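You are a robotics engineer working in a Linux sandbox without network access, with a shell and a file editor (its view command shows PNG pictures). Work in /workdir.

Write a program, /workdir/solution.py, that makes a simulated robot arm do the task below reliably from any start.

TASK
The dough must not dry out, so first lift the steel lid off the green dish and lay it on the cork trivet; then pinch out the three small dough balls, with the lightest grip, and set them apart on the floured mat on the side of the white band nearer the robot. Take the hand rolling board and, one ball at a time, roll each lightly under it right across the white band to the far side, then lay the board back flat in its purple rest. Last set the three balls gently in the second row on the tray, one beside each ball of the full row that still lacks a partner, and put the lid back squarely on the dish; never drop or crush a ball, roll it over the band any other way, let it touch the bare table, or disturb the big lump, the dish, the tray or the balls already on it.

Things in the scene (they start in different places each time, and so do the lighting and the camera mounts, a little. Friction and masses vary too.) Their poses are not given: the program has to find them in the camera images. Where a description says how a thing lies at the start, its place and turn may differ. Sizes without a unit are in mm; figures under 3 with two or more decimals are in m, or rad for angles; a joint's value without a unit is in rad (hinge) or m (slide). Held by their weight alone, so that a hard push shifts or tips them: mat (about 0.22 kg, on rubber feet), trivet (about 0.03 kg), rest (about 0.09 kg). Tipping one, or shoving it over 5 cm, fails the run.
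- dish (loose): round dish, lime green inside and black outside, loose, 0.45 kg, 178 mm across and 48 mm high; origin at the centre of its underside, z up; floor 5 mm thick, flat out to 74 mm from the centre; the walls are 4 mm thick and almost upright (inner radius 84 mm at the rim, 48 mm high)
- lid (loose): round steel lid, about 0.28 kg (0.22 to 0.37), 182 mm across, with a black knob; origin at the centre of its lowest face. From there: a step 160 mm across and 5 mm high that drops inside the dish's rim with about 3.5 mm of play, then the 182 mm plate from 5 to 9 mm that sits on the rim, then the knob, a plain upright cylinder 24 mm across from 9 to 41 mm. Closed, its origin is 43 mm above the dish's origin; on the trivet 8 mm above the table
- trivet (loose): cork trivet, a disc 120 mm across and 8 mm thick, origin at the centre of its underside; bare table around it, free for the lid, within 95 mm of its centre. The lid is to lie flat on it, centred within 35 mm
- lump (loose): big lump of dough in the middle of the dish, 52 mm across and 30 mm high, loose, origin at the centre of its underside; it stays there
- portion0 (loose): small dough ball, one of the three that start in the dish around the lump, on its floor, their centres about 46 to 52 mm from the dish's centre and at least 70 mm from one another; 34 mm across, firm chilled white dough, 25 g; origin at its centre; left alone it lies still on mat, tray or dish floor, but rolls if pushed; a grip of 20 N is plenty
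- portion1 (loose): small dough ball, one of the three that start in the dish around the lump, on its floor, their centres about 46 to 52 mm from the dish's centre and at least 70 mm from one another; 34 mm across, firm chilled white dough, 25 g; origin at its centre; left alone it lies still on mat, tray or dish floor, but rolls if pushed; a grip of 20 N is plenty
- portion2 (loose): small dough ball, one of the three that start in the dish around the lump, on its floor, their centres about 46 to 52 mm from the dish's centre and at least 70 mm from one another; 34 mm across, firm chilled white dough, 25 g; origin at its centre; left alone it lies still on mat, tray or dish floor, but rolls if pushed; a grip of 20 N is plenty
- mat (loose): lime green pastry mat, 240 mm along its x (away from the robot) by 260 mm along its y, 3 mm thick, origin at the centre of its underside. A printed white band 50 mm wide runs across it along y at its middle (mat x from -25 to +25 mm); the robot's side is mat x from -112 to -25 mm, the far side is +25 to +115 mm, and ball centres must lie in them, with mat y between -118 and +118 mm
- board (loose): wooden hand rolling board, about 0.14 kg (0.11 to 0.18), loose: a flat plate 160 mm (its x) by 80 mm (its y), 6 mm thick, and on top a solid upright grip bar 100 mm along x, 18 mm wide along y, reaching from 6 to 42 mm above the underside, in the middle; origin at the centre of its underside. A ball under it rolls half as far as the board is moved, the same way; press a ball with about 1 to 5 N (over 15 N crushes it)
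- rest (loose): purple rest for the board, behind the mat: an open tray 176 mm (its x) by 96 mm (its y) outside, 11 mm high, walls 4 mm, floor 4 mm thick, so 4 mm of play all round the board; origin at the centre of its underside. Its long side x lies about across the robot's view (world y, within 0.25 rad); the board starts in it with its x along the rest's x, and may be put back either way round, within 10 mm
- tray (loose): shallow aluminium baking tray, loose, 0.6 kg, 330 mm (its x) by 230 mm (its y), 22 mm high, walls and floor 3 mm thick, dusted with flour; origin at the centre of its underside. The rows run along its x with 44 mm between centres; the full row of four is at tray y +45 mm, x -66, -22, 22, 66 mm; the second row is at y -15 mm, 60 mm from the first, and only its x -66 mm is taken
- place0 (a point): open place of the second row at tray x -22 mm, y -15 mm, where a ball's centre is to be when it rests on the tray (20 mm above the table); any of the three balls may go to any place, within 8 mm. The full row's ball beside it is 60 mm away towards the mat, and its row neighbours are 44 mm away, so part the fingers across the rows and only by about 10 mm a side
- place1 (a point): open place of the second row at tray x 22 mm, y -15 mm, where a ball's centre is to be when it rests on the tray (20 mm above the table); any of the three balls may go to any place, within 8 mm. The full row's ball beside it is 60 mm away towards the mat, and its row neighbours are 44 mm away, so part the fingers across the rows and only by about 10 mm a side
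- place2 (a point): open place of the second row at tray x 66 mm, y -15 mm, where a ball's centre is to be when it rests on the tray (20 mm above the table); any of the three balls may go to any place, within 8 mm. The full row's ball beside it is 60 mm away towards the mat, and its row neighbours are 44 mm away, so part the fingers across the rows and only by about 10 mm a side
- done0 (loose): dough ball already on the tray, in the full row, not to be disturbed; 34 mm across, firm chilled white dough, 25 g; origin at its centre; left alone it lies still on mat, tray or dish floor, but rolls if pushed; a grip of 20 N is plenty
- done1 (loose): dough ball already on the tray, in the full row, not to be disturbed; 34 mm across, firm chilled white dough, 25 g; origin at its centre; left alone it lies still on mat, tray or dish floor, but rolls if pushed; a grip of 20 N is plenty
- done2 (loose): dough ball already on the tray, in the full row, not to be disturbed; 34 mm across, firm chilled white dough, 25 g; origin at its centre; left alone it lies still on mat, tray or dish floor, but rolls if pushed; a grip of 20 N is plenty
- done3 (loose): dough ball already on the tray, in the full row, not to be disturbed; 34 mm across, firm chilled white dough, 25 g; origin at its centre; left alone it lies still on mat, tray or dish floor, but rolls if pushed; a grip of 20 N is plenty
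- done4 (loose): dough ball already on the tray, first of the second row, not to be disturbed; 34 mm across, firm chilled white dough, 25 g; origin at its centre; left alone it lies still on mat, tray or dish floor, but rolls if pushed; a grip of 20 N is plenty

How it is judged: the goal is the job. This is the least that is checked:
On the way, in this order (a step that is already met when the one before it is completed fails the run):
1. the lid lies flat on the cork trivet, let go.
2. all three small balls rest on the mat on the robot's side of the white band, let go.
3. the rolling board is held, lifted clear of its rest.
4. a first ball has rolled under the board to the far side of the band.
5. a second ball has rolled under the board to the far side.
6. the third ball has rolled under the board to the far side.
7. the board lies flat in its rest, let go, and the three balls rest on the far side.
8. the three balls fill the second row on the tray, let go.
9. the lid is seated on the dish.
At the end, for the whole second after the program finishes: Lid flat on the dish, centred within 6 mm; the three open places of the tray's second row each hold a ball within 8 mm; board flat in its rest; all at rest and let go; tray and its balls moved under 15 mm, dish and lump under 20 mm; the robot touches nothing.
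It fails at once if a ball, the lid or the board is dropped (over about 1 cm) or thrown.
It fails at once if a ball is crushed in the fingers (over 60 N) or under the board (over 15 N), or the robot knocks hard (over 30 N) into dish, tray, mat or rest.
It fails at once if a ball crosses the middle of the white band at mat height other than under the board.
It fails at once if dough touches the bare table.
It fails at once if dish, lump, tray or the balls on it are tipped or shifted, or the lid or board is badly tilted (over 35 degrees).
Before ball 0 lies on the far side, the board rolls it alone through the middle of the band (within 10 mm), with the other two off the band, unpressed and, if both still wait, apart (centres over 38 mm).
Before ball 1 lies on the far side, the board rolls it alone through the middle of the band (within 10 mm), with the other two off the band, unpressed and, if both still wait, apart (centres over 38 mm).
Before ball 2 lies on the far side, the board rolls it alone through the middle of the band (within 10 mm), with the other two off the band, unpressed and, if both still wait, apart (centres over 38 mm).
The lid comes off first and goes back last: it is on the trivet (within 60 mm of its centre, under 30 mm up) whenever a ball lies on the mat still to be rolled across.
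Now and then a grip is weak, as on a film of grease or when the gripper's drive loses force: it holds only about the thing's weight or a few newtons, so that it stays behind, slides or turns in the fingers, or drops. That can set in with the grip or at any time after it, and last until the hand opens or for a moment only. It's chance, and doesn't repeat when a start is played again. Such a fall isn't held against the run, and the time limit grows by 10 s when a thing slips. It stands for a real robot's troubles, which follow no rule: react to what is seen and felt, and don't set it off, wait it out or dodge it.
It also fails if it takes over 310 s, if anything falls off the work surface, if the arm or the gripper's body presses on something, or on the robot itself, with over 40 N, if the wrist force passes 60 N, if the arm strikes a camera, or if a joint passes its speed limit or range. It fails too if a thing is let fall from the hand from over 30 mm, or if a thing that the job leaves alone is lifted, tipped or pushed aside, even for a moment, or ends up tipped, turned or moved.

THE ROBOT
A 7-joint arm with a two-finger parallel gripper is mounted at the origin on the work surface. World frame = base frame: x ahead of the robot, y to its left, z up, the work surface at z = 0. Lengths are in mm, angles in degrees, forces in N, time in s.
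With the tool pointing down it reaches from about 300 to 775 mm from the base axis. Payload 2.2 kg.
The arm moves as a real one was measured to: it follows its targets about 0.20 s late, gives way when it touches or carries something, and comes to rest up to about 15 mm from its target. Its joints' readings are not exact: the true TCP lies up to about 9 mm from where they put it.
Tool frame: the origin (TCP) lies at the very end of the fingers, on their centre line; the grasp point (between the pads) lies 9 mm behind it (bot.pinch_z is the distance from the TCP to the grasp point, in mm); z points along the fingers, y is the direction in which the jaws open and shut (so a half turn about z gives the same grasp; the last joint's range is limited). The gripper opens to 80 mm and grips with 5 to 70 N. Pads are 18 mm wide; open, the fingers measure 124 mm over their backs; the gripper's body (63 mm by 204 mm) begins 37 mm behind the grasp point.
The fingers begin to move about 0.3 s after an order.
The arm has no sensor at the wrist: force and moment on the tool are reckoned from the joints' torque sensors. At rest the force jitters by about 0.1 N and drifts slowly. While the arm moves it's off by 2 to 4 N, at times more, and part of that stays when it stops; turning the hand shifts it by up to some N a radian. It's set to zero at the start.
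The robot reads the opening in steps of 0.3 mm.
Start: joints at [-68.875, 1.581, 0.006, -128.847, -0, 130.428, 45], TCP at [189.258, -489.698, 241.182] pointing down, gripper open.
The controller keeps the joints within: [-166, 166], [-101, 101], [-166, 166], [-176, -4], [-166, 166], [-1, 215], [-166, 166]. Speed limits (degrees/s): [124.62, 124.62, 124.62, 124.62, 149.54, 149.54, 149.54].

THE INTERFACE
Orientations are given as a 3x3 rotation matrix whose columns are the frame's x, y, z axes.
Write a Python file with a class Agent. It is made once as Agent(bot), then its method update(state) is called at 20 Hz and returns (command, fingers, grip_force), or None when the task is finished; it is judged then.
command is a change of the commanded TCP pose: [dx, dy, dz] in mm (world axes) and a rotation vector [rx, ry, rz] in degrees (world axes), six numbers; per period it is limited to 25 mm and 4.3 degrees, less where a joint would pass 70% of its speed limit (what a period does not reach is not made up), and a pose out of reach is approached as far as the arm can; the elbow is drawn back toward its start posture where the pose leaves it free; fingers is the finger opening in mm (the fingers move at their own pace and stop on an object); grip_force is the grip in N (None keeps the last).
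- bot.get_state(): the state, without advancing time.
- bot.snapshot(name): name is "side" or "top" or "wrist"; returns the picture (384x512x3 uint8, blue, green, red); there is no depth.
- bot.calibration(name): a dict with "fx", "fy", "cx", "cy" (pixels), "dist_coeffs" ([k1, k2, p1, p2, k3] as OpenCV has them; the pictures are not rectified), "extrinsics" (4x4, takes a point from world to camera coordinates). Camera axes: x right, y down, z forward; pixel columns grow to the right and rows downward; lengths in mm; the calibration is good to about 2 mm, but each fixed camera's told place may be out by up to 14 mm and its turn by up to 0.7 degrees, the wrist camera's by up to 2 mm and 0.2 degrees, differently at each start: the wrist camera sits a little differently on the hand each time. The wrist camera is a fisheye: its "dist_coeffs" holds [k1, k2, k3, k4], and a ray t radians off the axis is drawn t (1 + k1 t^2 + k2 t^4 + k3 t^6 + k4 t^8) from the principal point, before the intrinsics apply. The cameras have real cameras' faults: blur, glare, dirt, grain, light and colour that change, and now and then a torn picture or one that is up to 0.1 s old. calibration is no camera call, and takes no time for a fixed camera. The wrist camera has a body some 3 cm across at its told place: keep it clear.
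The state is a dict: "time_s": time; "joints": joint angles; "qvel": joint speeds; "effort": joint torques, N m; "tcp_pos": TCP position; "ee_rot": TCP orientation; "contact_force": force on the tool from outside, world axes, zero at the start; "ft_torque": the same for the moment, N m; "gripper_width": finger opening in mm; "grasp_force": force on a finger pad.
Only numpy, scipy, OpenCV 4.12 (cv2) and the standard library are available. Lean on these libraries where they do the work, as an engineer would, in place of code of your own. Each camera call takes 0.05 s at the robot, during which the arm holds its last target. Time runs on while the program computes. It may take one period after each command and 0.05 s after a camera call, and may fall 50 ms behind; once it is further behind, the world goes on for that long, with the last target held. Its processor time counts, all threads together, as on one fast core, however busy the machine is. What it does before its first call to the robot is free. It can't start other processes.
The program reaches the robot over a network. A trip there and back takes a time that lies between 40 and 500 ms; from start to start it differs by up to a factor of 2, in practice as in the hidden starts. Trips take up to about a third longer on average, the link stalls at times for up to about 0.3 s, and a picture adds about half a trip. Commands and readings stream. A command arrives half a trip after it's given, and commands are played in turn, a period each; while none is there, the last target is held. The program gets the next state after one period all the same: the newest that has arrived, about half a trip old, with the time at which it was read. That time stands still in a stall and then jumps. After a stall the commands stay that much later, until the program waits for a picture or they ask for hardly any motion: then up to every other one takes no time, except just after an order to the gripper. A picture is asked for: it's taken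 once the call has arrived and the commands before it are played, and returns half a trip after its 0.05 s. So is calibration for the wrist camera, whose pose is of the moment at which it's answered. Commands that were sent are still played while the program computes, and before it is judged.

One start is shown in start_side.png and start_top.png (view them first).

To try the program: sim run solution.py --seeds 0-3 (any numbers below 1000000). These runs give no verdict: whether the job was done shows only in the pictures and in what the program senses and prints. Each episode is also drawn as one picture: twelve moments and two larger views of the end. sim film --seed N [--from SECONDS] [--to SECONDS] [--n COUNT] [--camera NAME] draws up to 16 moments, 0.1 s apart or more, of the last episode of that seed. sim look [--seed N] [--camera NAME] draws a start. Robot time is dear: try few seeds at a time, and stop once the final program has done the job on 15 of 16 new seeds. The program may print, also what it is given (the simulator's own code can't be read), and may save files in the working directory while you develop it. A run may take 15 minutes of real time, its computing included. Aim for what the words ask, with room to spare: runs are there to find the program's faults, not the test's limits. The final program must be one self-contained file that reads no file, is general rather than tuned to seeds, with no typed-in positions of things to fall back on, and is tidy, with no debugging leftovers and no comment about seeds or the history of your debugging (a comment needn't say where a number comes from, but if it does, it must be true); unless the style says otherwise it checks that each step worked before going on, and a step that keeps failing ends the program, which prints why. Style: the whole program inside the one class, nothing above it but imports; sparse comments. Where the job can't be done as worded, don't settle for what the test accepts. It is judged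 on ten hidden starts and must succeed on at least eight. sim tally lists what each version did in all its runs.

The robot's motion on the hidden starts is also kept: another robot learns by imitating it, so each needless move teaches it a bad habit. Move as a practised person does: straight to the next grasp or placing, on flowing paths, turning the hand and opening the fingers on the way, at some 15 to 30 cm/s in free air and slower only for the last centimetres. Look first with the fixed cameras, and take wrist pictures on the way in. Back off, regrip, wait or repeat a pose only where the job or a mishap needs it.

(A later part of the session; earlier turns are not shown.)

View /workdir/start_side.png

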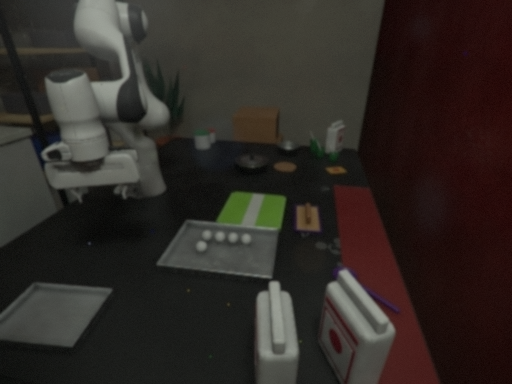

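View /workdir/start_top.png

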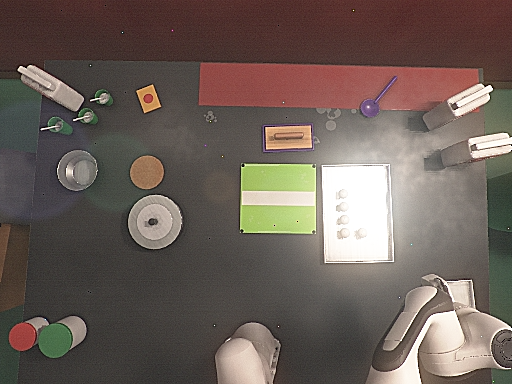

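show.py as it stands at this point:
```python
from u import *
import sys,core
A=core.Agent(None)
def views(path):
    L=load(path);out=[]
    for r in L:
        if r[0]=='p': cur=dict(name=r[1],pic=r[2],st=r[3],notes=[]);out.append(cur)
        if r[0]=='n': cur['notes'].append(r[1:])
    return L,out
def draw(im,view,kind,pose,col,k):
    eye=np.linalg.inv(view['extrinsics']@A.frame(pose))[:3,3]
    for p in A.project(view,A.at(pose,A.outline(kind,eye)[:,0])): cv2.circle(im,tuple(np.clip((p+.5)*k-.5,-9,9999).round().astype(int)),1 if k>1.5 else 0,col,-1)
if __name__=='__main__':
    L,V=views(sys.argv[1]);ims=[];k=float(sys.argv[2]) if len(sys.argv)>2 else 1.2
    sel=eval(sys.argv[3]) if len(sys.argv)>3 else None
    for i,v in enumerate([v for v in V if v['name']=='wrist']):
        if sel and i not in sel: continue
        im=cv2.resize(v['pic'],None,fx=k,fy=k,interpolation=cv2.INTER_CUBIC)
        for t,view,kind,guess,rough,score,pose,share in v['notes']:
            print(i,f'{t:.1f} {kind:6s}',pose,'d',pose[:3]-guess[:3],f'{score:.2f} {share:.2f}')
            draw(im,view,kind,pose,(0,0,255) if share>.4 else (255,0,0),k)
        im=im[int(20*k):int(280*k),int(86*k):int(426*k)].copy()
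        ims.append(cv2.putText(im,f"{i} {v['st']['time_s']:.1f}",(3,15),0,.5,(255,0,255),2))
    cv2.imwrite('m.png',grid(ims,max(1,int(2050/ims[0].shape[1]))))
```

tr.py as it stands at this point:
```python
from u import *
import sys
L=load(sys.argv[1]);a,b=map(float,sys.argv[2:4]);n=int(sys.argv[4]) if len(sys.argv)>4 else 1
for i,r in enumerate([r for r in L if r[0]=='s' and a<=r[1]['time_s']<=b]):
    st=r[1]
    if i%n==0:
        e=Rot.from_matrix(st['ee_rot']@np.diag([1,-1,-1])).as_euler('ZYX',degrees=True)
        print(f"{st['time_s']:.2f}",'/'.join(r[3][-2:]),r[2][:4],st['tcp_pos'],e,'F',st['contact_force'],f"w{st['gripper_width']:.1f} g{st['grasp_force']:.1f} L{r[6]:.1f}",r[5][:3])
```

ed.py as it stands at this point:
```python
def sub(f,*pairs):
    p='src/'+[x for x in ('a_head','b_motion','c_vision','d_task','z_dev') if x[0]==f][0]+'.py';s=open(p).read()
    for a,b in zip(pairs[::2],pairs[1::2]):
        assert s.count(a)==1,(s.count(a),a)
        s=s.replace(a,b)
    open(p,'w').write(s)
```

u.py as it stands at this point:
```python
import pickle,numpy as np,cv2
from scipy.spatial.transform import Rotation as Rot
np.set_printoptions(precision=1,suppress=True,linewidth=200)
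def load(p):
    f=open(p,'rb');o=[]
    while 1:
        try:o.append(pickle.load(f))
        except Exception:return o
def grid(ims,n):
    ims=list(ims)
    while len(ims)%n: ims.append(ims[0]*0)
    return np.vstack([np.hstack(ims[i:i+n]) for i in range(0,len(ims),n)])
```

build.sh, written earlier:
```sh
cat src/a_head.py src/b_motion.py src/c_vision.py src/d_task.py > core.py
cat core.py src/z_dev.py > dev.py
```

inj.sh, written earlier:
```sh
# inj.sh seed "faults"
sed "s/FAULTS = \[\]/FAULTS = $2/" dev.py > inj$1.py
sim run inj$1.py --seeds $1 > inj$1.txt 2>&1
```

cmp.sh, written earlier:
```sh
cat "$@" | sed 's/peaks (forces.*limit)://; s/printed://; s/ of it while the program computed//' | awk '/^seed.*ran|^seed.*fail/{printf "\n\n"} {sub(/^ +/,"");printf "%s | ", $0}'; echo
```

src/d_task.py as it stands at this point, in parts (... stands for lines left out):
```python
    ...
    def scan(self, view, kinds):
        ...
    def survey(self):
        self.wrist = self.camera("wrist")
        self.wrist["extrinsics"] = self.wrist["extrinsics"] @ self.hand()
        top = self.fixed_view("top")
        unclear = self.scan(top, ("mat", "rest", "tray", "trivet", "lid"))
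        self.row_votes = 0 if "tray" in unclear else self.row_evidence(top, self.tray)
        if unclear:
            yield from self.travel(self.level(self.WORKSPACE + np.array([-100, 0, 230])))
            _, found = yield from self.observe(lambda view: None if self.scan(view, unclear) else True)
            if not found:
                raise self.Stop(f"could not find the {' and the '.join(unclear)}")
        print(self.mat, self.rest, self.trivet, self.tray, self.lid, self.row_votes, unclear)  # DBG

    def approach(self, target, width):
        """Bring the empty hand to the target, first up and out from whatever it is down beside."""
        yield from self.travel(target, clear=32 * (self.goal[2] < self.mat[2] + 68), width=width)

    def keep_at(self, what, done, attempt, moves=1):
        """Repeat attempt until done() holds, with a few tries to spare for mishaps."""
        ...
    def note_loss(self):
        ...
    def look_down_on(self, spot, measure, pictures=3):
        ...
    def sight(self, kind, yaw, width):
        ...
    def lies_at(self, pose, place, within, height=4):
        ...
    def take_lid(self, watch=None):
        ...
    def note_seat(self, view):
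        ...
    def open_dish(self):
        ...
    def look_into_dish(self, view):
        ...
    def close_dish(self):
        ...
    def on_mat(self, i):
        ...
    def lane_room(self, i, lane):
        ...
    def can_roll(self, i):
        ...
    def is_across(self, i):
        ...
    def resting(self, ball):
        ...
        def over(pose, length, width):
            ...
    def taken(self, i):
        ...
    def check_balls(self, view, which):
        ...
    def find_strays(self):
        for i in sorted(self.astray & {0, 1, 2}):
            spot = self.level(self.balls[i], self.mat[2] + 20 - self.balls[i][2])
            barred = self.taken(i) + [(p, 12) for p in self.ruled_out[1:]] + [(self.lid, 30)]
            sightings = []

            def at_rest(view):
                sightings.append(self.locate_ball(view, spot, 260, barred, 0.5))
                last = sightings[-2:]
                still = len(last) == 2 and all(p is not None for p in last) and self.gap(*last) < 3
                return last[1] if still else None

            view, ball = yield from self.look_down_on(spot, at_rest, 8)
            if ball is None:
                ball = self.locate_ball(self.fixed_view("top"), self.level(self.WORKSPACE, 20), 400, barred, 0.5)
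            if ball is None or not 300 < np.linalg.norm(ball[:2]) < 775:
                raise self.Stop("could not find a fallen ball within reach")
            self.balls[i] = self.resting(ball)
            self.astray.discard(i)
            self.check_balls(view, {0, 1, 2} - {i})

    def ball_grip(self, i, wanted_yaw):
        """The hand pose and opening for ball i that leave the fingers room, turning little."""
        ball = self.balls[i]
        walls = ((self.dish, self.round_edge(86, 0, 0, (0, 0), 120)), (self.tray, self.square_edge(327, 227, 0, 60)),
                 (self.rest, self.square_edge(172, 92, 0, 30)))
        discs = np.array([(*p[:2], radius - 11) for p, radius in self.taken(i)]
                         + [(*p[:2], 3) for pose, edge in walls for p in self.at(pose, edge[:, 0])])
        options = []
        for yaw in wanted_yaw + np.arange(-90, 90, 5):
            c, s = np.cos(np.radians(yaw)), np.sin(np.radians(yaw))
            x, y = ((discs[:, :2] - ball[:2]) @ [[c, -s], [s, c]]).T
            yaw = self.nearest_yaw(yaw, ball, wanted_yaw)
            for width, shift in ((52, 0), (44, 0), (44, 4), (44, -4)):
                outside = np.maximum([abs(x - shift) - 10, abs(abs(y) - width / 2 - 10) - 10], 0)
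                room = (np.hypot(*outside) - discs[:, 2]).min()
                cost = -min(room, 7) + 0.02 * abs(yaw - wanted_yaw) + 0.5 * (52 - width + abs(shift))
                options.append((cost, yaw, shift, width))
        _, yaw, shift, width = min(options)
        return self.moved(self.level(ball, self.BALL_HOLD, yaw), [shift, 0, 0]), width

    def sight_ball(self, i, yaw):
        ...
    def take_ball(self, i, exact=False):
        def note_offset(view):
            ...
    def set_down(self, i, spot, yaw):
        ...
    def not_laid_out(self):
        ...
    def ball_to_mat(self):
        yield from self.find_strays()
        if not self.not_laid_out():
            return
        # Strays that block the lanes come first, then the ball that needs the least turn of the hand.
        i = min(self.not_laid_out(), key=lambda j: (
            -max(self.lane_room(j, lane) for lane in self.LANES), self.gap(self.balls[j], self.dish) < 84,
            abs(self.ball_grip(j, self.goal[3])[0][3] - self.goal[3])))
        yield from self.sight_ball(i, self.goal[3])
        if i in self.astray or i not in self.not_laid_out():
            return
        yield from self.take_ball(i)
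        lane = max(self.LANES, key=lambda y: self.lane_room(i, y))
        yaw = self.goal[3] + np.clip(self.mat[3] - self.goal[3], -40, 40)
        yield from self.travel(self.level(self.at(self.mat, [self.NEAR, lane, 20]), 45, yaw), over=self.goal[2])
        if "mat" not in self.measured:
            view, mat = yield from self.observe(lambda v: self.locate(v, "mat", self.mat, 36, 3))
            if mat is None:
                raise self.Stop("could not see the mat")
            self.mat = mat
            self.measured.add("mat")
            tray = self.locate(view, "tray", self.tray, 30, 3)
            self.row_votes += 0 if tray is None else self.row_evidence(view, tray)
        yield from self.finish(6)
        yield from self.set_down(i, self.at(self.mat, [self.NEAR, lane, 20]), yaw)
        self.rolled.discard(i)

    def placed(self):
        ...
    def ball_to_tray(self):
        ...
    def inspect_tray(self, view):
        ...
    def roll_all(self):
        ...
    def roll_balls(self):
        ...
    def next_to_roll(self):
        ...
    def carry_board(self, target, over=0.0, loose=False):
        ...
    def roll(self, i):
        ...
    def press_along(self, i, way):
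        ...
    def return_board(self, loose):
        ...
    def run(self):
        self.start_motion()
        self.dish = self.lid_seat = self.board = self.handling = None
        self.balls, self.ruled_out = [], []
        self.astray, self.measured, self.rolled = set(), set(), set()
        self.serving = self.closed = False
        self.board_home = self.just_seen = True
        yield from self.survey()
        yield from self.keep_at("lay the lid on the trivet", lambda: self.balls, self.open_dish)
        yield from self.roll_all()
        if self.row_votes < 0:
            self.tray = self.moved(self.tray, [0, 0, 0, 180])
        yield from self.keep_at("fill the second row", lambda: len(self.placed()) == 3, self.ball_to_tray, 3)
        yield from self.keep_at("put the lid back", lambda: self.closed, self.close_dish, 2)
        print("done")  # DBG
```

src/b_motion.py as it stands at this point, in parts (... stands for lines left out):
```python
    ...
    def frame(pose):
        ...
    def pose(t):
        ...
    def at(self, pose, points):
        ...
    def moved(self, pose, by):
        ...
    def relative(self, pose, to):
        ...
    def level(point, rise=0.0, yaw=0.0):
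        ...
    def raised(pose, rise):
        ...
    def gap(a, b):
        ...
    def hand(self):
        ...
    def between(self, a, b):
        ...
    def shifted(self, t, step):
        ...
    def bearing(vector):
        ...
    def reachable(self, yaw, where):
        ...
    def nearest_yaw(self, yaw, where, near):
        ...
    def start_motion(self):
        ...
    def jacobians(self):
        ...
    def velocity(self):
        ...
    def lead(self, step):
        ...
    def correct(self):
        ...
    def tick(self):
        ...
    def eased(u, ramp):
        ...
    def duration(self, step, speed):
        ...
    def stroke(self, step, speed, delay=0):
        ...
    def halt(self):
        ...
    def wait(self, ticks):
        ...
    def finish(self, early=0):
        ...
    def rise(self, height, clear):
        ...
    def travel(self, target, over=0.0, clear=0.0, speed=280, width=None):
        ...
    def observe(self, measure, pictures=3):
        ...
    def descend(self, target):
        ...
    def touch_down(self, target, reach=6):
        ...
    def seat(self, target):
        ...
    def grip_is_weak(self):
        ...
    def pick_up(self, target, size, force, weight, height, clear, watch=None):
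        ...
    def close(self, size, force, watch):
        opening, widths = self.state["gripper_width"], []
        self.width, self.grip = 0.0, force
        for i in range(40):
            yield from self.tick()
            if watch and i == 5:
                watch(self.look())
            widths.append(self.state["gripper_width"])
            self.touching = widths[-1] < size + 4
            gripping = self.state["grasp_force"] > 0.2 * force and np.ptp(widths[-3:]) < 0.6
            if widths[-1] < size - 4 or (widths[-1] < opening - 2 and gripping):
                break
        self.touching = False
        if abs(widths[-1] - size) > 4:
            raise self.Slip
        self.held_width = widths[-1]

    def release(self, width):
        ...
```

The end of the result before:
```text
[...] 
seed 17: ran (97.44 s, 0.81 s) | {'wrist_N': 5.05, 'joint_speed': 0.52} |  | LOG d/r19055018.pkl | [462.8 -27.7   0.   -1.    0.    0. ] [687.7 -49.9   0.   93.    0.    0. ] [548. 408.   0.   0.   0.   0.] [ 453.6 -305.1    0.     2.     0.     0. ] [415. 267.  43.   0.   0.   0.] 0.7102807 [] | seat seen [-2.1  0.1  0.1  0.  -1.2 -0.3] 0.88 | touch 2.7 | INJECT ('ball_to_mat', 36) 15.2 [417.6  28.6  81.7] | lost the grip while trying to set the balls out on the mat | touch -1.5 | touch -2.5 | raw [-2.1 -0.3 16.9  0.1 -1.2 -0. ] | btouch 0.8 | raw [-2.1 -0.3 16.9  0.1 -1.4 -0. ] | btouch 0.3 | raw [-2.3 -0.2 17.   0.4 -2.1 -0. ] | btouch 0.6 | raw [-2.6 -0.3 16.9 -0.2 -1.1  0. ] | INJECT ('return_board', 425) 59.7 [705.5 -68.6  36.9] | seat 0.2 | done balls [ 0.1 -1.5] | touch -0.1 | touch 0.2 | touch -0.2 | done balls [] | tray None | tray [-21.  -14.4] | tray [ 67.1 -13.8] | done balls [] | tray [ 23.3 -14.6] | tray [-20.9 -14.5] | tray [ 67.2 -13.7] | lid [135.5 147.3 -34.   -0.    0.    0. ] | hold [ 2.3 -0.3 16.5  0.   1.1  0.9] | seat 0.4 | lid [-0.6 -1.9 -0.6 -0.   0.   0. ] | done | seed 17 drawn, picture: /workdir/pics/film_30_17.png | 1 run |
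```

```bash
cd /workdir && python3 show.py d/r19055496.pkl 1.5 "list(range(12,25))"; python3 tr.py d/r19055496.pkl 65 75 8; python3 tr.py d/r19055388.pkl 42.5 51 4
```

View /workdir/m.png

```text
12 63.4 ball   [563.9 -62.9  24.6   0.    0.    0. ] d [1.8 0.3 0. ] 0.83 0.86
12 63.4 ball   [555.4   8.2  24.6   0.    0.    0. ] d [-4.4 -0.5  0. ] 0.86 0.78
12 63.4 ball   [558.1  76.1  24.6   0.    0.    0. ] d [ 0.1 -4.6  0. ] 0.77 0.81
13 64.8 ball   [564.  -61.5  24.6   0.    0.    0. ] d [0.  1.4 0. ] 0.83 0.96
14 68.4 ball   [ 520.1 -247.7   24.6    0.     0.     0. ] d [-10.7  -4.1   0. ] 0.89 1.00
15 68.8 ball   [ 520.4 -247.4   24.6    0.     0.     0. ] d [-10.4  -3.8   0. ] 0.88 0.97
15 68.8 ball   [553.7   1.5  24.6   0.    0.    0. ] d [-6.1 -7.3  0. ] 0.86 0.86
15 68.8 ball   [554.   69.8  24.6   0.    0.    0. ] d [ -4. -11.   0.] 0.81 1.00
16 70.1 ball   [ 520.5 -245.2   21.6    0.     0.     0. ] d [0.1 2.2 0. ] 0.86 0.97
17 71.5 ball   [ 520.2 -243.8   21.6    0.     0.     0. ] d [-0.2  1.5  0. ] 0.78 1.00
18 73.3 tray   [ 489.5 -402.4    6.    -9.8   -0.2   -0.1] d [-41.3 -27.8   3.3] 0.09 0.19
19 73.5 tray   [ 530.8 -404.3    2.7   -7.4   -0.3   -0.4] d [ -0.  -29.8   0. ] 0.10 0.27
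20 73.8 tray   [ 536.5 -404.4    1.    -7.7   -0.2   -2.1] d [  5.7 -29.9  -1.7] 0.08 0.30
65.02 take_ball/pick_up [563.9 -62.9  16.7  -8.4] [564.2 -62.7  17. ] [-8.8 -0.1  0. ] F [1.3 1.7 1.1] w33.4 g5.0 L0.2 [0.4 1.  3.1]
65.42 observe/finish [563.6 -64.6  65.3  -8.4] [565.2 -62.1  25.3] [-8.4 -0.1 -0.4] F [ 1.8  1.  -2.6] w33.4 g5.0 L0.2 [0.1 0.9 3. ]
65.82 observe/finish [ 553.3 -123.3   74.6   -8.4] [562.1 -76.7  74.9] [-8.6 -0.  -0. ] F [ 1.6  3.  -0.1] w33.4 g5.0 L0.2 [-0.1  0.7  3. ]
66.22 observe/finish [ 534.2 -231.3   74.6   -8.4] [ 542.6 -164.3   76.5] [-8.7 -0.1 -0. ] F [ 0.8  3.1 -0.2] w35.2 g0.0 L0.2 [0.  1.2 2.7]
66.62 note_loss/release [ 522.2 -299.2   77.6   -8.4] [ 526.6 -270.6   77. ] [-8.5 -0.1 -0.1] F [1.5 1.3 0.2] w19.9 g0.0 L0.0 [0.2 1.2 2.4]
67.02 note_loss/release [ 522.2 -299.2   77.6   -8.4] [ 520.  -299.6   79.1] [-8.8 -0.1  0. ] F [ 1.8  0.9 -1.1] w12.4 g0.0 L0.0 [1.4 1.5 2. ]
67.42 travel/wait [ 521.9 -297.8   78.8   -8.4] [ 522.6 -297.5   79. ] [-8.6 -0.2  0.3] F [ 1.8  0.7 -0.4] w49.0 g0.0 L0.0 [1.  0.1 1. ]
67.82 observe/finish [ 507.3 -244.3  139.2   -8.4] [ 517.6 -283.4   89.8] [-8.4  0.4 -0. ] F [ 1.6 -1.3 -1.6] w50.0 g0.0 L0.0 [1.2 0.1 1.2]
68.22 look_down_on/observe [ 506.1 -240.   154.6   -8.4] [ 508.4 -241.3  153.5] [-8.3  0.1 -0. ] F [1.5 0.7 0.9] w50.0 g0.0 L0.0 [0.8 0.2 1.2]
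69.03 observe/finish [ 513.2 -243.7  149.    -8.4] [ 506.  -239.   154.1] [-8.3  0.3 -0. ] F [2.2 0.6 0.4] w50.0 g0.0 L0.0 [ 0.8 -0.1  1.4]
69.42 observe/finish [ 520.4 -247.4   96.2   -8.4] [ 518.7 -246.8  132.5] [-8.4 -0.  -0. ] F [1.5 0.6 1.2] w51.8 g0.0 L0.0 [ 0.7 -0.2  1.3]
69.83 sight_ball/observe [ 520.4 -247.4   73.6   -8.4] [ 518.1 -246.5   79. ] [-8.3 -0.  -0.1] F [0.5 0.8 0.6] w52.1 g0.0 L0.0 [ 1.2 -0.2  1.4]
70.34 take_ball/pick_up [ 520.5 -245.4   60.9   -8.4] [ 520.1 -247.2   73. ] [-8.3 -0.3 -0.1] F [0.5 0.3 0.8] w52.1 g0.0 L0.0 [ 2.1 -0.5  1.9]
70.74 take_ball/pick_up [ 520.5 -245.2   18.    -8.4] [ 522.2 -245.9   44.6] [-8.1 -0.1 -0.1] F [0.4 0.4 0.4] w52.1 g0.0 L0.0 [ 1.6 -0.4  2. ]
71.14 pick_up/close [ 520.5 -245.2   13.6   -8.4] [ 521.2 -246.1   13.5] [-8.1 -0.  -0. ] F [0.7 0.7 0.1] w52.1 g0.0 L0.0 [ 1.3 -0.2  2.1]
71.66 pick_up/close [ 520.5 -245.2   13.6   -8.4] [ 521.2 -246.    12.8] [-8.1 -0.1 -0. ] F [0.7 0.7 0.2] w36.5 g5.0 L0.0 [1.1 0.  2.4]
72.06 travel/wait [ 520.4 -246.2   55.4   -8.4] [ 520.8 -245.7   14.7] [-8.5  0.   0. ] F [ 1.2  0.1 -5.8] w36.5 g5.0 L0.2 [0.8 0.3 2.6]
72.46 observe/finish [ 513.7 -315.7   71.6   -8.4] [ 520.3 -256.8   61. ] [-8.8  0.3  0.4] F [ 1.7  4.  -3.1] w37.6 g5.0 L0.2 [0.8 0.7 2.8]
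72.86 observe/finish [ 507.  -385.2   67.7   -8.4] [ 510.1 -347.8   67.1] [-8.7  0.1  0.3] F [ 1.   1.2 -2.5] w37.8 g5.0 L0.2 [0.6 0.7 3.7]
73.38 observe/wait [ 506.9 -386.1   67.7   -8.4] [ 505.  -384.5   63.1] [-8.8  0.1  0.3] F [ 1.6  1.9 -4.3] w37.6 g5.0 L0.2 [1.6 0.4 5.9]
42.54 roll/press_along [ 385.9 -126.4   55.7   -1.6] [ 383.9 -127.2   56.7] [-1.3 -0.2 -0.1] F [ 1.1  0.8 -0.2] w17.6 g59.9 L-2.7 [0.3 0.9 2. ]
42.74 roll/press_along [ 398.4 -126.7   55.7   -1.6] [ 384.3 -126.5   56.5] [-1.6 -0.1 -0.1] F [0.2 0.5 1.6] w17.6 g59.9 L-3.2 [0.2 1.  2. ]
42.94 roll/press_along [ 417.4 -127.1   55.7   -1.6] [ 394.6 -124.3   56.1] [-1.8 -0.3 -0.1] F [-1.   0.4  2. ] w17.6 g59.9 L-3.0 [0.2 0.8 2. ]
43.14 roll/press_along [ 437.2 -127.5   55.7   -1.6] [ 412.5 -123.5   56.1] [-1.9 -0.3  0.1] F [-0.9  0.6  2.9] w17.6 g59.9 L-2.7 [0.2 0.5 2. ]
43.34 travel/wait [ 447.1 -127.8   57.2   -1.6] [ 431.  -123.9   55.1] [-2.1 -0.2  0.3] F [ 0.1 -0.1 -0.1] w19.9 g0.1 L1.4 [0.2 0.  2. ]
43.54 observe/finish [ 448.2 -127.3   81.    -1.2] [ 443.6 -124.2   52.2] [-2.   0.2  0.3] F [-0.4 -1.  -1. ] w18.9 g0.1 L1.4 [ 0.2 -0.7  2.6]
43.74 observe/finish [ 460.  -122.5  104.9    3.4] [ 446.8 -124.7   66.6] [-1.3  0.1 -0.1] F [ 0.6 -0.2 -4.2] w17.6 g59.9 L1.4 [ 0.4 -1.4  2.6]
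43.94 observe/finish [ 487.8 -111.2  106.3   14.2] [ 455.8 -122.9   97.4] [ 1.8 -0.2 -0. ] F [-0.8 -0.  -2.2] w17.6 g59.9 L1.4 [ 0.2 -1.7  2.7]
44.14 observe/finish [523.8 -96.5 106.3  28.2] [ 479.1 -115.9  108.3] [10.7 -0.4 -0.1] F [-1.   0.3 -1.4] w17.6 g59.9 L1.4 [ 0.2 -1.6  2.7]
44.34 observe/finish [560.3 -81.6 106.3  42.4] [ 512.  -103.6  108.5] [23.7 -0.2 -0.1] F [-1.1 -0.  -2.1] w17.6 g59.9 L1.4 [ 0.1 -1.5  2.4]
44.54 observe/finish [596.8 -66.7 106.3  56.6] [548.1 -88.3 107. ] [37.8 -0.1 -0.1] F [-0.6  0.5 -3. ] w17.6 g59.9 L1.4 [ 0.1 -1.3  2.4]
44.74 observe/finish [633.3 -51.7 106.3  70.8] [584.8 -72.9 106.6] [51.9 -0.2 -0. ] F [ 0.1  0.4 -2.2] w17.6 g59.9 L1.4 [ 0.1 -1.3  2.4]
44.94 observe/finish [669.8 -36.9 106.3  85. ] [621.5 -57.7 106.8] [66.2 -0.2 -0. ] F [-0.2  2.  -1.7] w17.6 g59.9 L1.4 [ 0.  -1.2  2.3]
45.14 observe/finish [700.7 -24.2 106.2  97.1] [658.1 -42.7 107. ] [80.4 -0.3 -0. ] F [-0.4  1.8 -1.7] w17.6 g59.9 L1.4 [ 0.  -1.2  2.3]
45.34 observe/finish [716.5 -17.8  97.5 103.2] [691.1 -30.5 106.7] [93.1 -0.6 -0.1] F [-0.6  1.6 -1.7] w17.6 g59.9 L1.4 [-0.  -1.1  2.3]
45.54 observe/finish [719.2 -16.7  94.4 104.2] [711.  -23.2 100.6] [100.8  -0.7  -0.1] F [-0.  -0.5 -1. ] w17.6 g59.9 L1.4 [-0.1 -0.7  2.5]
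45.74 carry_board/observe [719.2 -16.7  94.4 104.2] [717.5 -17.7  93.8] [103.3  -0.8  -0.2] F [ 0.  -0.3 -1.7] w17.6 g59.9 L1.4 [ 0.1 -0.4  2.8]
46.08 seat/touch_down [717.9 -12.4  94.3 104.3] [719.2 -16.5  94.3] [104.   -0.   -0.1] F [ 0.1  0.5 -1.5] w17.6 g59.9 L1.4 [ 0.1 -0.4  2.8]
46.27 seat/touch_down [715.6  -4.5  82.3 104.6] [717.8 -21.5  92.1] [104.    4.2   0.5] F [ 1.4 -0.5 -0.7] w17.6 g59.9 L1.4 [0.3 0.7 3.3]
46.48 seat/touch_down [715.3  -3.8  57.4 104.6] [712.8 -11.   84.2] [104.3  16.    1.3] F [-0.2 -0.2 -1.8] w17.6 g59.9 L1.4 [1.3 2.9 4.7]
46.67 seat/touch_down [715.3  -3.8  37.8 104.6] [713.6   9.8  66.2] [104.7  19.2   0.3] F [ 0.   1.6 -2.3] w17.6 g59.9 L1.4 [1.7 1.5 4.5]
46.88 seat/touch_down [715.3  -3.8  32.4 104.6] [715.6   0.6  45.5] [104.5  19.9  -0.3] F [ 0.8  0.8 -2.4] w17.6 g59.9 L1.4 [1.6 0.6 4.5]
47.08 seat/touch_down [715.3  -3.8  29.3 104.6] [716.1  -4.7  35. ] [104.5  20.2  -0.3] F [-0.5  1.  -0.8] w17.6 g59.9 L1.4 [1.5 0.9 4.5]
47.27 seat/touch_down [715.3  -3.8  26.5 104.6] [716.9  -4.7  34.6] [104.7  20.5  -0.3] F [ 0.2  0.1 -1.2] w17.6 g59.9 L1.4 [1.1 1.2 4.5]
47.48 return_board/seat [715.6  -3.7  32.6 104.6] [716.8  -4.4  33.4] [104.8  20.9  -0.1] F [0.2 0.4 0.6] w17.6 g59.9 L-1.6 [0.8 1.2 4.2]
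47.67 return_board/seat [716.3  -2.6  32.6 104.6] [716.8  -4.2  33.7] [104.9  21.1  -0.1] F [ 0.9  0.4 -1.6] w17.6 g59.9 L-1.6 [0.7 1.3 4.2]
47.88 return_board/seat [715.5  -1.1  32.6 104.6] [716.3  -3.9  33.3] [104.8  21.1   0. ] F [ 1.7 -0.1 -0.1] w17.6 g59.9 L-1.6 [0.7 1.3 4.2]
48.08 return_board/seat [713.   -0.6  32.6 104.6] [715.4  -2.5  32.8] [104.6  21.    0.1] F [ 1.6  0.3 -2.1] w17.6 g59.9 L-1.6 [0.7 1.3 4.2]
48.27 seat/touch_down [712.5  -1.   32.1 104.6] [711.5  -0.7  29.1] [105.   21.1   0.5] F [ 1.6  0.2 -2.7] w17.6 g59.9 L1.4 [1.2 1.3 4.6]
48.48 seat/touch_down [713.   -1.4  28.7 104.6] [711.6  -0.6  28.7] [104.9  21.1   0.2] F [ 1.4  0.1 -2.9] w17.6 g59.9 L1.4 [1.2 1.3 4.6]
48.67 seat/touch_down [713.   -1.4  25.8 104.6] [713.7  -1.8  30.6] [104.4  21.   -0.2] F [ 1.3  0.5 -2.8] w17.6 g59.9 L1.4 [1.1 1.3 4.8]
48.88 seat/touch_down [713.   -1.4  23.  104.6] [714.   -1.8  30.1] [104.   20.8  -0.4] F [ 1.6  0.6 -2.5] w17.6 g59.9 L1.4 [0.7 1.5 4.8]
49.08 return_board/release [713.   -1.4  26.1 104.6] [713.5  -1.4  27.1] [104.   20.6  -0.3] F [1.  0.8 0.3] w17.6 g59.9 L0.0 [0.7 1.5 4.8]
49.27 return_board/release [713.   -1.4  26.1 104.6] [714.2  -1.6  27.9] [104.3  20.5  -0.2] F [ 1.9  0.9 -2.1] w17.6 g59.9 L0.0 [0.7 1.5 4.8]
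49.48 return_board/release [713.   -1.4  26.1 104.6] [713.5  -1.5  27.6] [104.6  20.3   0. ] F [ 1.2  0.8 -1.3] w19.9 g0.0 L0.0 [0.6 1.5 4.8]
49.67 travel/wait [713.   -1.4  26.2 104.6] [713.5  -1.6  27.8] [104.7  20.3   0. ] F [ 1.4  0.8 -1.1] w38.3 g0.0 L0.0 [0.6 1.5 4.5]
49.88 travel/wait [713.   -1.4  36.5 104.6] [713.6  -1.6  28.1] [104.7  20.3   0. ] F [ 1.5  0.7 -1.3] w42.0 g0.0 L0.0 [0.5 1.5 3.9]
50.08 observe/finish [711.5  -2.4  69.8 104.6] [714.4  -1.7  32. ] [104.9  20.6   0.1] F [ 1.4  0.6 -2.5] w42.0 g0.0 L0.0 [0.1 1.5 3.7]
50.27 observe/finish [695.8 -11.8 109.7 104.6] [713.9  -1.3  55. ] [104.9  20.5   0.2] F [ 1.6  0.6 -1.7] w42.0 g0.0 L0.0 [-0.1  1.5  3.7]
50.48 observe/finish [659.  -34.1 143.  104.6] [703.4  -5.7  94.6] [104.7  19.4   0.3] F [ 1.1  1.7 -1.9] w43.5 g0.0 L0.0 [-0.1  1.5  3.7]
50.67 observe/finish [611.7 -62.8 153.3 104.6] [672.9 -24.8 133.6] [104.6  17.    0.6] F [ 1.7  0.9 -1.6] w50.0 g0.0 L0.0 [-0.   1.4  3.7]
50.88 observe/finish [564.  -91.7 153.3 104.6] [626.5 -55.8 155.1] [104.5  13.2   1.1] F [ 0.9  1.4 -0.7] w50.0 g0.0 L0.0 [-0.1  1.5  3.6]
```

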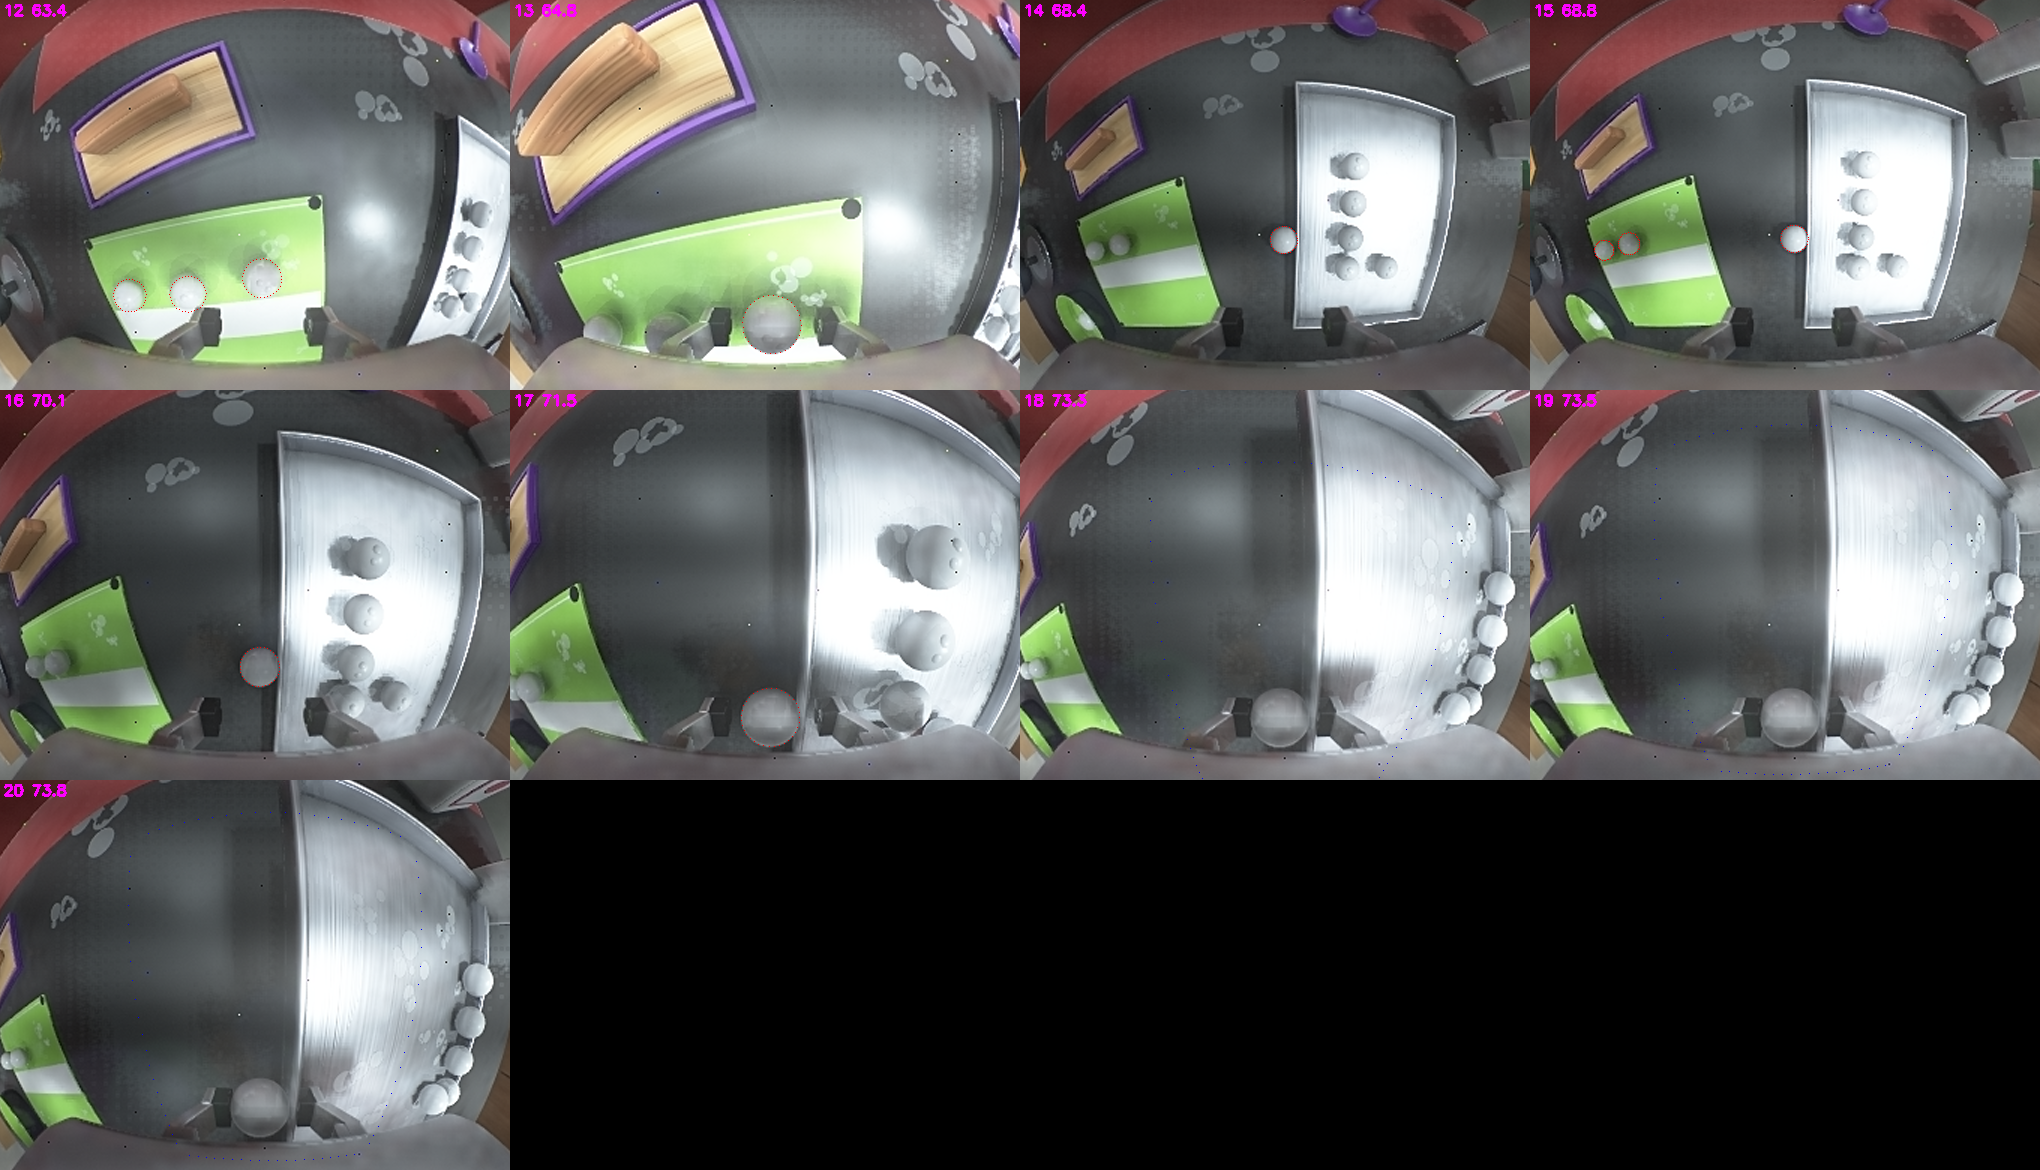

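```bash
cd /workdir && cat > e6.py <<'EOF'
from ed import sub
sub('d','''                outside = np.maximum([abs(x - shift) - 10, abs(abs(y) - width / 2 - 10) - 10], 0)
''','''                outside = np.maximum([abs(x - shift) - 10, np.maximum(15 - abs(y), abs(y) - width / 2 - 20)], 0)
''',
'that leave the fingers room, turning little','that leave the fingers room to close, turning little',
'''        self.row_votes = 0 if "tray" in unclear else self.row_evidence(top, self.tray)
''','''        if "tray" not in unclear:
            self.orient_tray(top, self.tray)
''',
'''    def approach(''','''    def orient_tray(self, view, tray):
        """Turn the tray's pose by half if, over all views so far, the finished balls lie the other way."""
        self.row_votes += 0 if tray is None else self.row_evidence(view, tray)
        if self.row_votes < 0:
            self.tray, self.row_votes = self.moved(self.tray, [0, 0, 0, 180]), -self.row_votes

    def approach(''',
'''            tray = self.locate(view, "tray", self.tray, 30, 3)
            self.row_votes += 0 if tray is None else self.row_evidence(view, tray)
''','''            self.orient_tray(view, self.locate(view, "tray", self.tray, 30, 3))
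''',
'''        if self.row_votes < 0:
            self.tray = self.moved(self.tray, [0, 0, 0, 180])
''','',
'''        self.balls, self.ruled_out = [], []
''','''        self.balls, self.ruled_out, self.row_votes = [], [], 0
''',
'''            barred = self.taken(i) + [(p, 12) for p in self.ruled_out[1:]] + [(self.lid, 30)]
            sightings = []

            def at_rest(view):
                sightings.append(self.locate_ball(view, spot, 260, barred, 0.5))
''','''            barred = [(p, 12) for p in self.ruled_out[1:]] + [(self.lid, 30)]
            sightings = []

            def at_rest(view):
                if "tray" not in self.measured and self.gap(spot, self.tray) < 400:
                    tray = self.locate(view, "tray", self.tray, 36, 3)
                    self.tray = self.tray if tray is None else tray
                sightings.append(self.locate_ball(view, spot, 260, barred + self.taken(i), 0.5))
''',
'''                ball = self.locate_ball(self.fixed_view("top"), self.level(self.WORKSPACE, 20), 400, barred, 0.5)
''','''                ball = self.locate_ball(self.fixed_view("top"), self.level(self.WORKSPACE, 20), 400,
                                        barred + self.taken(i), 0.5)
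''')
sub('b','''        opening, widths = self.state["gripper_width"], []
''','''        widths = []
''','(widths[-1] < opening - 2 and gripping)','(widths[-1] < size + 1.5 and gripping)',
'if abs(widths[-1] - size) > 4:','if not size - 4 < widths[-1] < size + 1.5:')
EOF
python3 e6.py; sh build.sh; cat > hw.py <<'EOF'
from u import *
import glob,collections
c=collections.Counter()
for p in sorted(glob.glob('d/r1[789]*.pkl')):
    S=[r for r in load(p) if r[0]=='s']
    for a,b in zip(S,S[1:]):
        if 'close' in a[3] and 'close' not in b[3]: c[round(b[1]['gripper_width'],1)]+=1
print(sorted(c.items()))
EOF
python3 hw.py
sh inj.sh 16 "[('ball_to_tray',16),('close_dish',24)]" &
sh inj.sh 18 "[('open_dish',30),('ball_to_mat',12)]" &
wait; sh cmp.sh inj16.txt inj18.txt
```

```text
[(17.6, 32), (17.9, 1), (23.3, 35), (33.4, 111), (36.5, 1)]


seed 16: ran (123.49 s, 0.65 s) | {'wrist_N': 6.52, 'joint_speed': 0.53} |  | LOG d/r19342030.pkl | [492.6  -0.9   0.    0.4   0.    0. ] [705.6  18.8   0.   99.    0.    0. ] [576. 372.   0.   0.   0.   0.] [ 515.1 -386.4    0.    -8.4    0.     0. ] [391. 237.  43.   0.   0.   0.] 0.8365711 [] | seat seen [-1.1 -1.1  1.2  0.  -1.1 -0.2] 0.8775510204081632 | touch 1.5 | touch -1.8 | touch -1.3 | touch -1.4 | raw [-3.8 -0.1 13.4 -0.  -1.6  0. ] | btouch 1.6 | raw [-3.7 -0.4 16.4  0.3 -2.4 -0. ] | btouch 1.4 | raw [-3.1 -0.6 16.6 -0.1 -0.8  0. ] | btouch 1.7 | raw [-3.4 -0.4 16.8  0.1 -1.8 -0. ] | seat 4.3 | raw [-2.6 -0.3 16.5 -0.2 -1.   0. ] | seat 9.2 | INJECT ('ball_to_tray', 16) 76.9 [561.6 -70.6  72.4] | lost the grip while trying to fill the second row | done balls [-0.   0.8 -0.6  0.9  0.4  0.6] | touch 0.3 | touch 0.6 | touch -2.6 | done balls [0.8 2.1 1.1 1.2] | tray [ 22.3 -14.7] | tray [-21.7 -16.5] | tray [ 66.4 -14.5] | lid [184.8 141.9 -33.2   0.    0.    0. ] | INJECT ('close_dish', 24) 113.3 [539.7 353.5  86.3] | lost the grip while trying to put the lid back | lid [25.   7.2  5.   0.  -6.5  0.9] | hold [ 2.2 -0.8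 16.4  0.   0.5  0.3] | seat 0.2 | lid [ 0.4 -3.2  0.4  0.   0.   0. ] | done | seed 16 drawn, picture: /workdir/pics/film_31_16.png | 1 run | 

seed 18: ran (112.32 s, 0.92 s) | {'wrist_N': 16.76, 'joint_speed': 0.53} |  | LOG d/r19343507.pkl | [432.1  -8.2   0.    0.8   0.    0. ] [669.1 -29.    0.   87.    0.    0. ] [568. 372.   0.   0.   0.   0.] [ 462.1 -331.8    0.    -6.2    0.     0. ] [391. 285.  43.   0.   0.   0.] 0.7677086 [] | seat seen [-1.8  0.7  0.6  0.  -1.5 -0.5] 0.92 | INJECT ('open_dish', 30) 8.2 [548.4 358.4  90. ] | lost the grip while trying to lay the lid on the trivet | INJECT ('ball_to_mat', 12) 16.4 [443.4 277.4  51.5] | lost the grip while trying to set the balls out on the mat | lost the grip while trying to set the balls out on the mat | touch 2.0 | touch -0.9 | touch -1.2 | raw [-1.8  0.5 15.8  0.1 -0.9 -0. ] | btouch 0.5 | raw [-1.9  0.6 15.6  0.1 -1.4 -0. ] | btouch 0.2 | raw [-1.9  0.8 16.   0.1 -1.3 -0. ] | btouch 0.3 | raw [-2.   0.4 15.5  0.2 -1.5 -0. ] | seat -0.2 | done balls [ 0.6 -0.6 -0.6 -1.4 -0.4  0.2] | touch -0.1 | touch -0.9 | touch -0.2 | done balls [ 0.2 -1.4  0.2 -0.3 -1.  -1.5] | tray [ 67.4 -13.4] | tray [ 23.4 -14.2] | tray [-20.9 -15.1] | lid [178.8  87.  -34.   -0.    0.    0. ] | hold [ 2.3  0.3 15.8  0.   1.4  1.1] | seat 0.4 | lid [ 0.6 -2.  -0.2 -0.   0.   0. ] | done | seed 18 drawn, picture: /workdir/pics/film_32_18.png | 1 run |
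```

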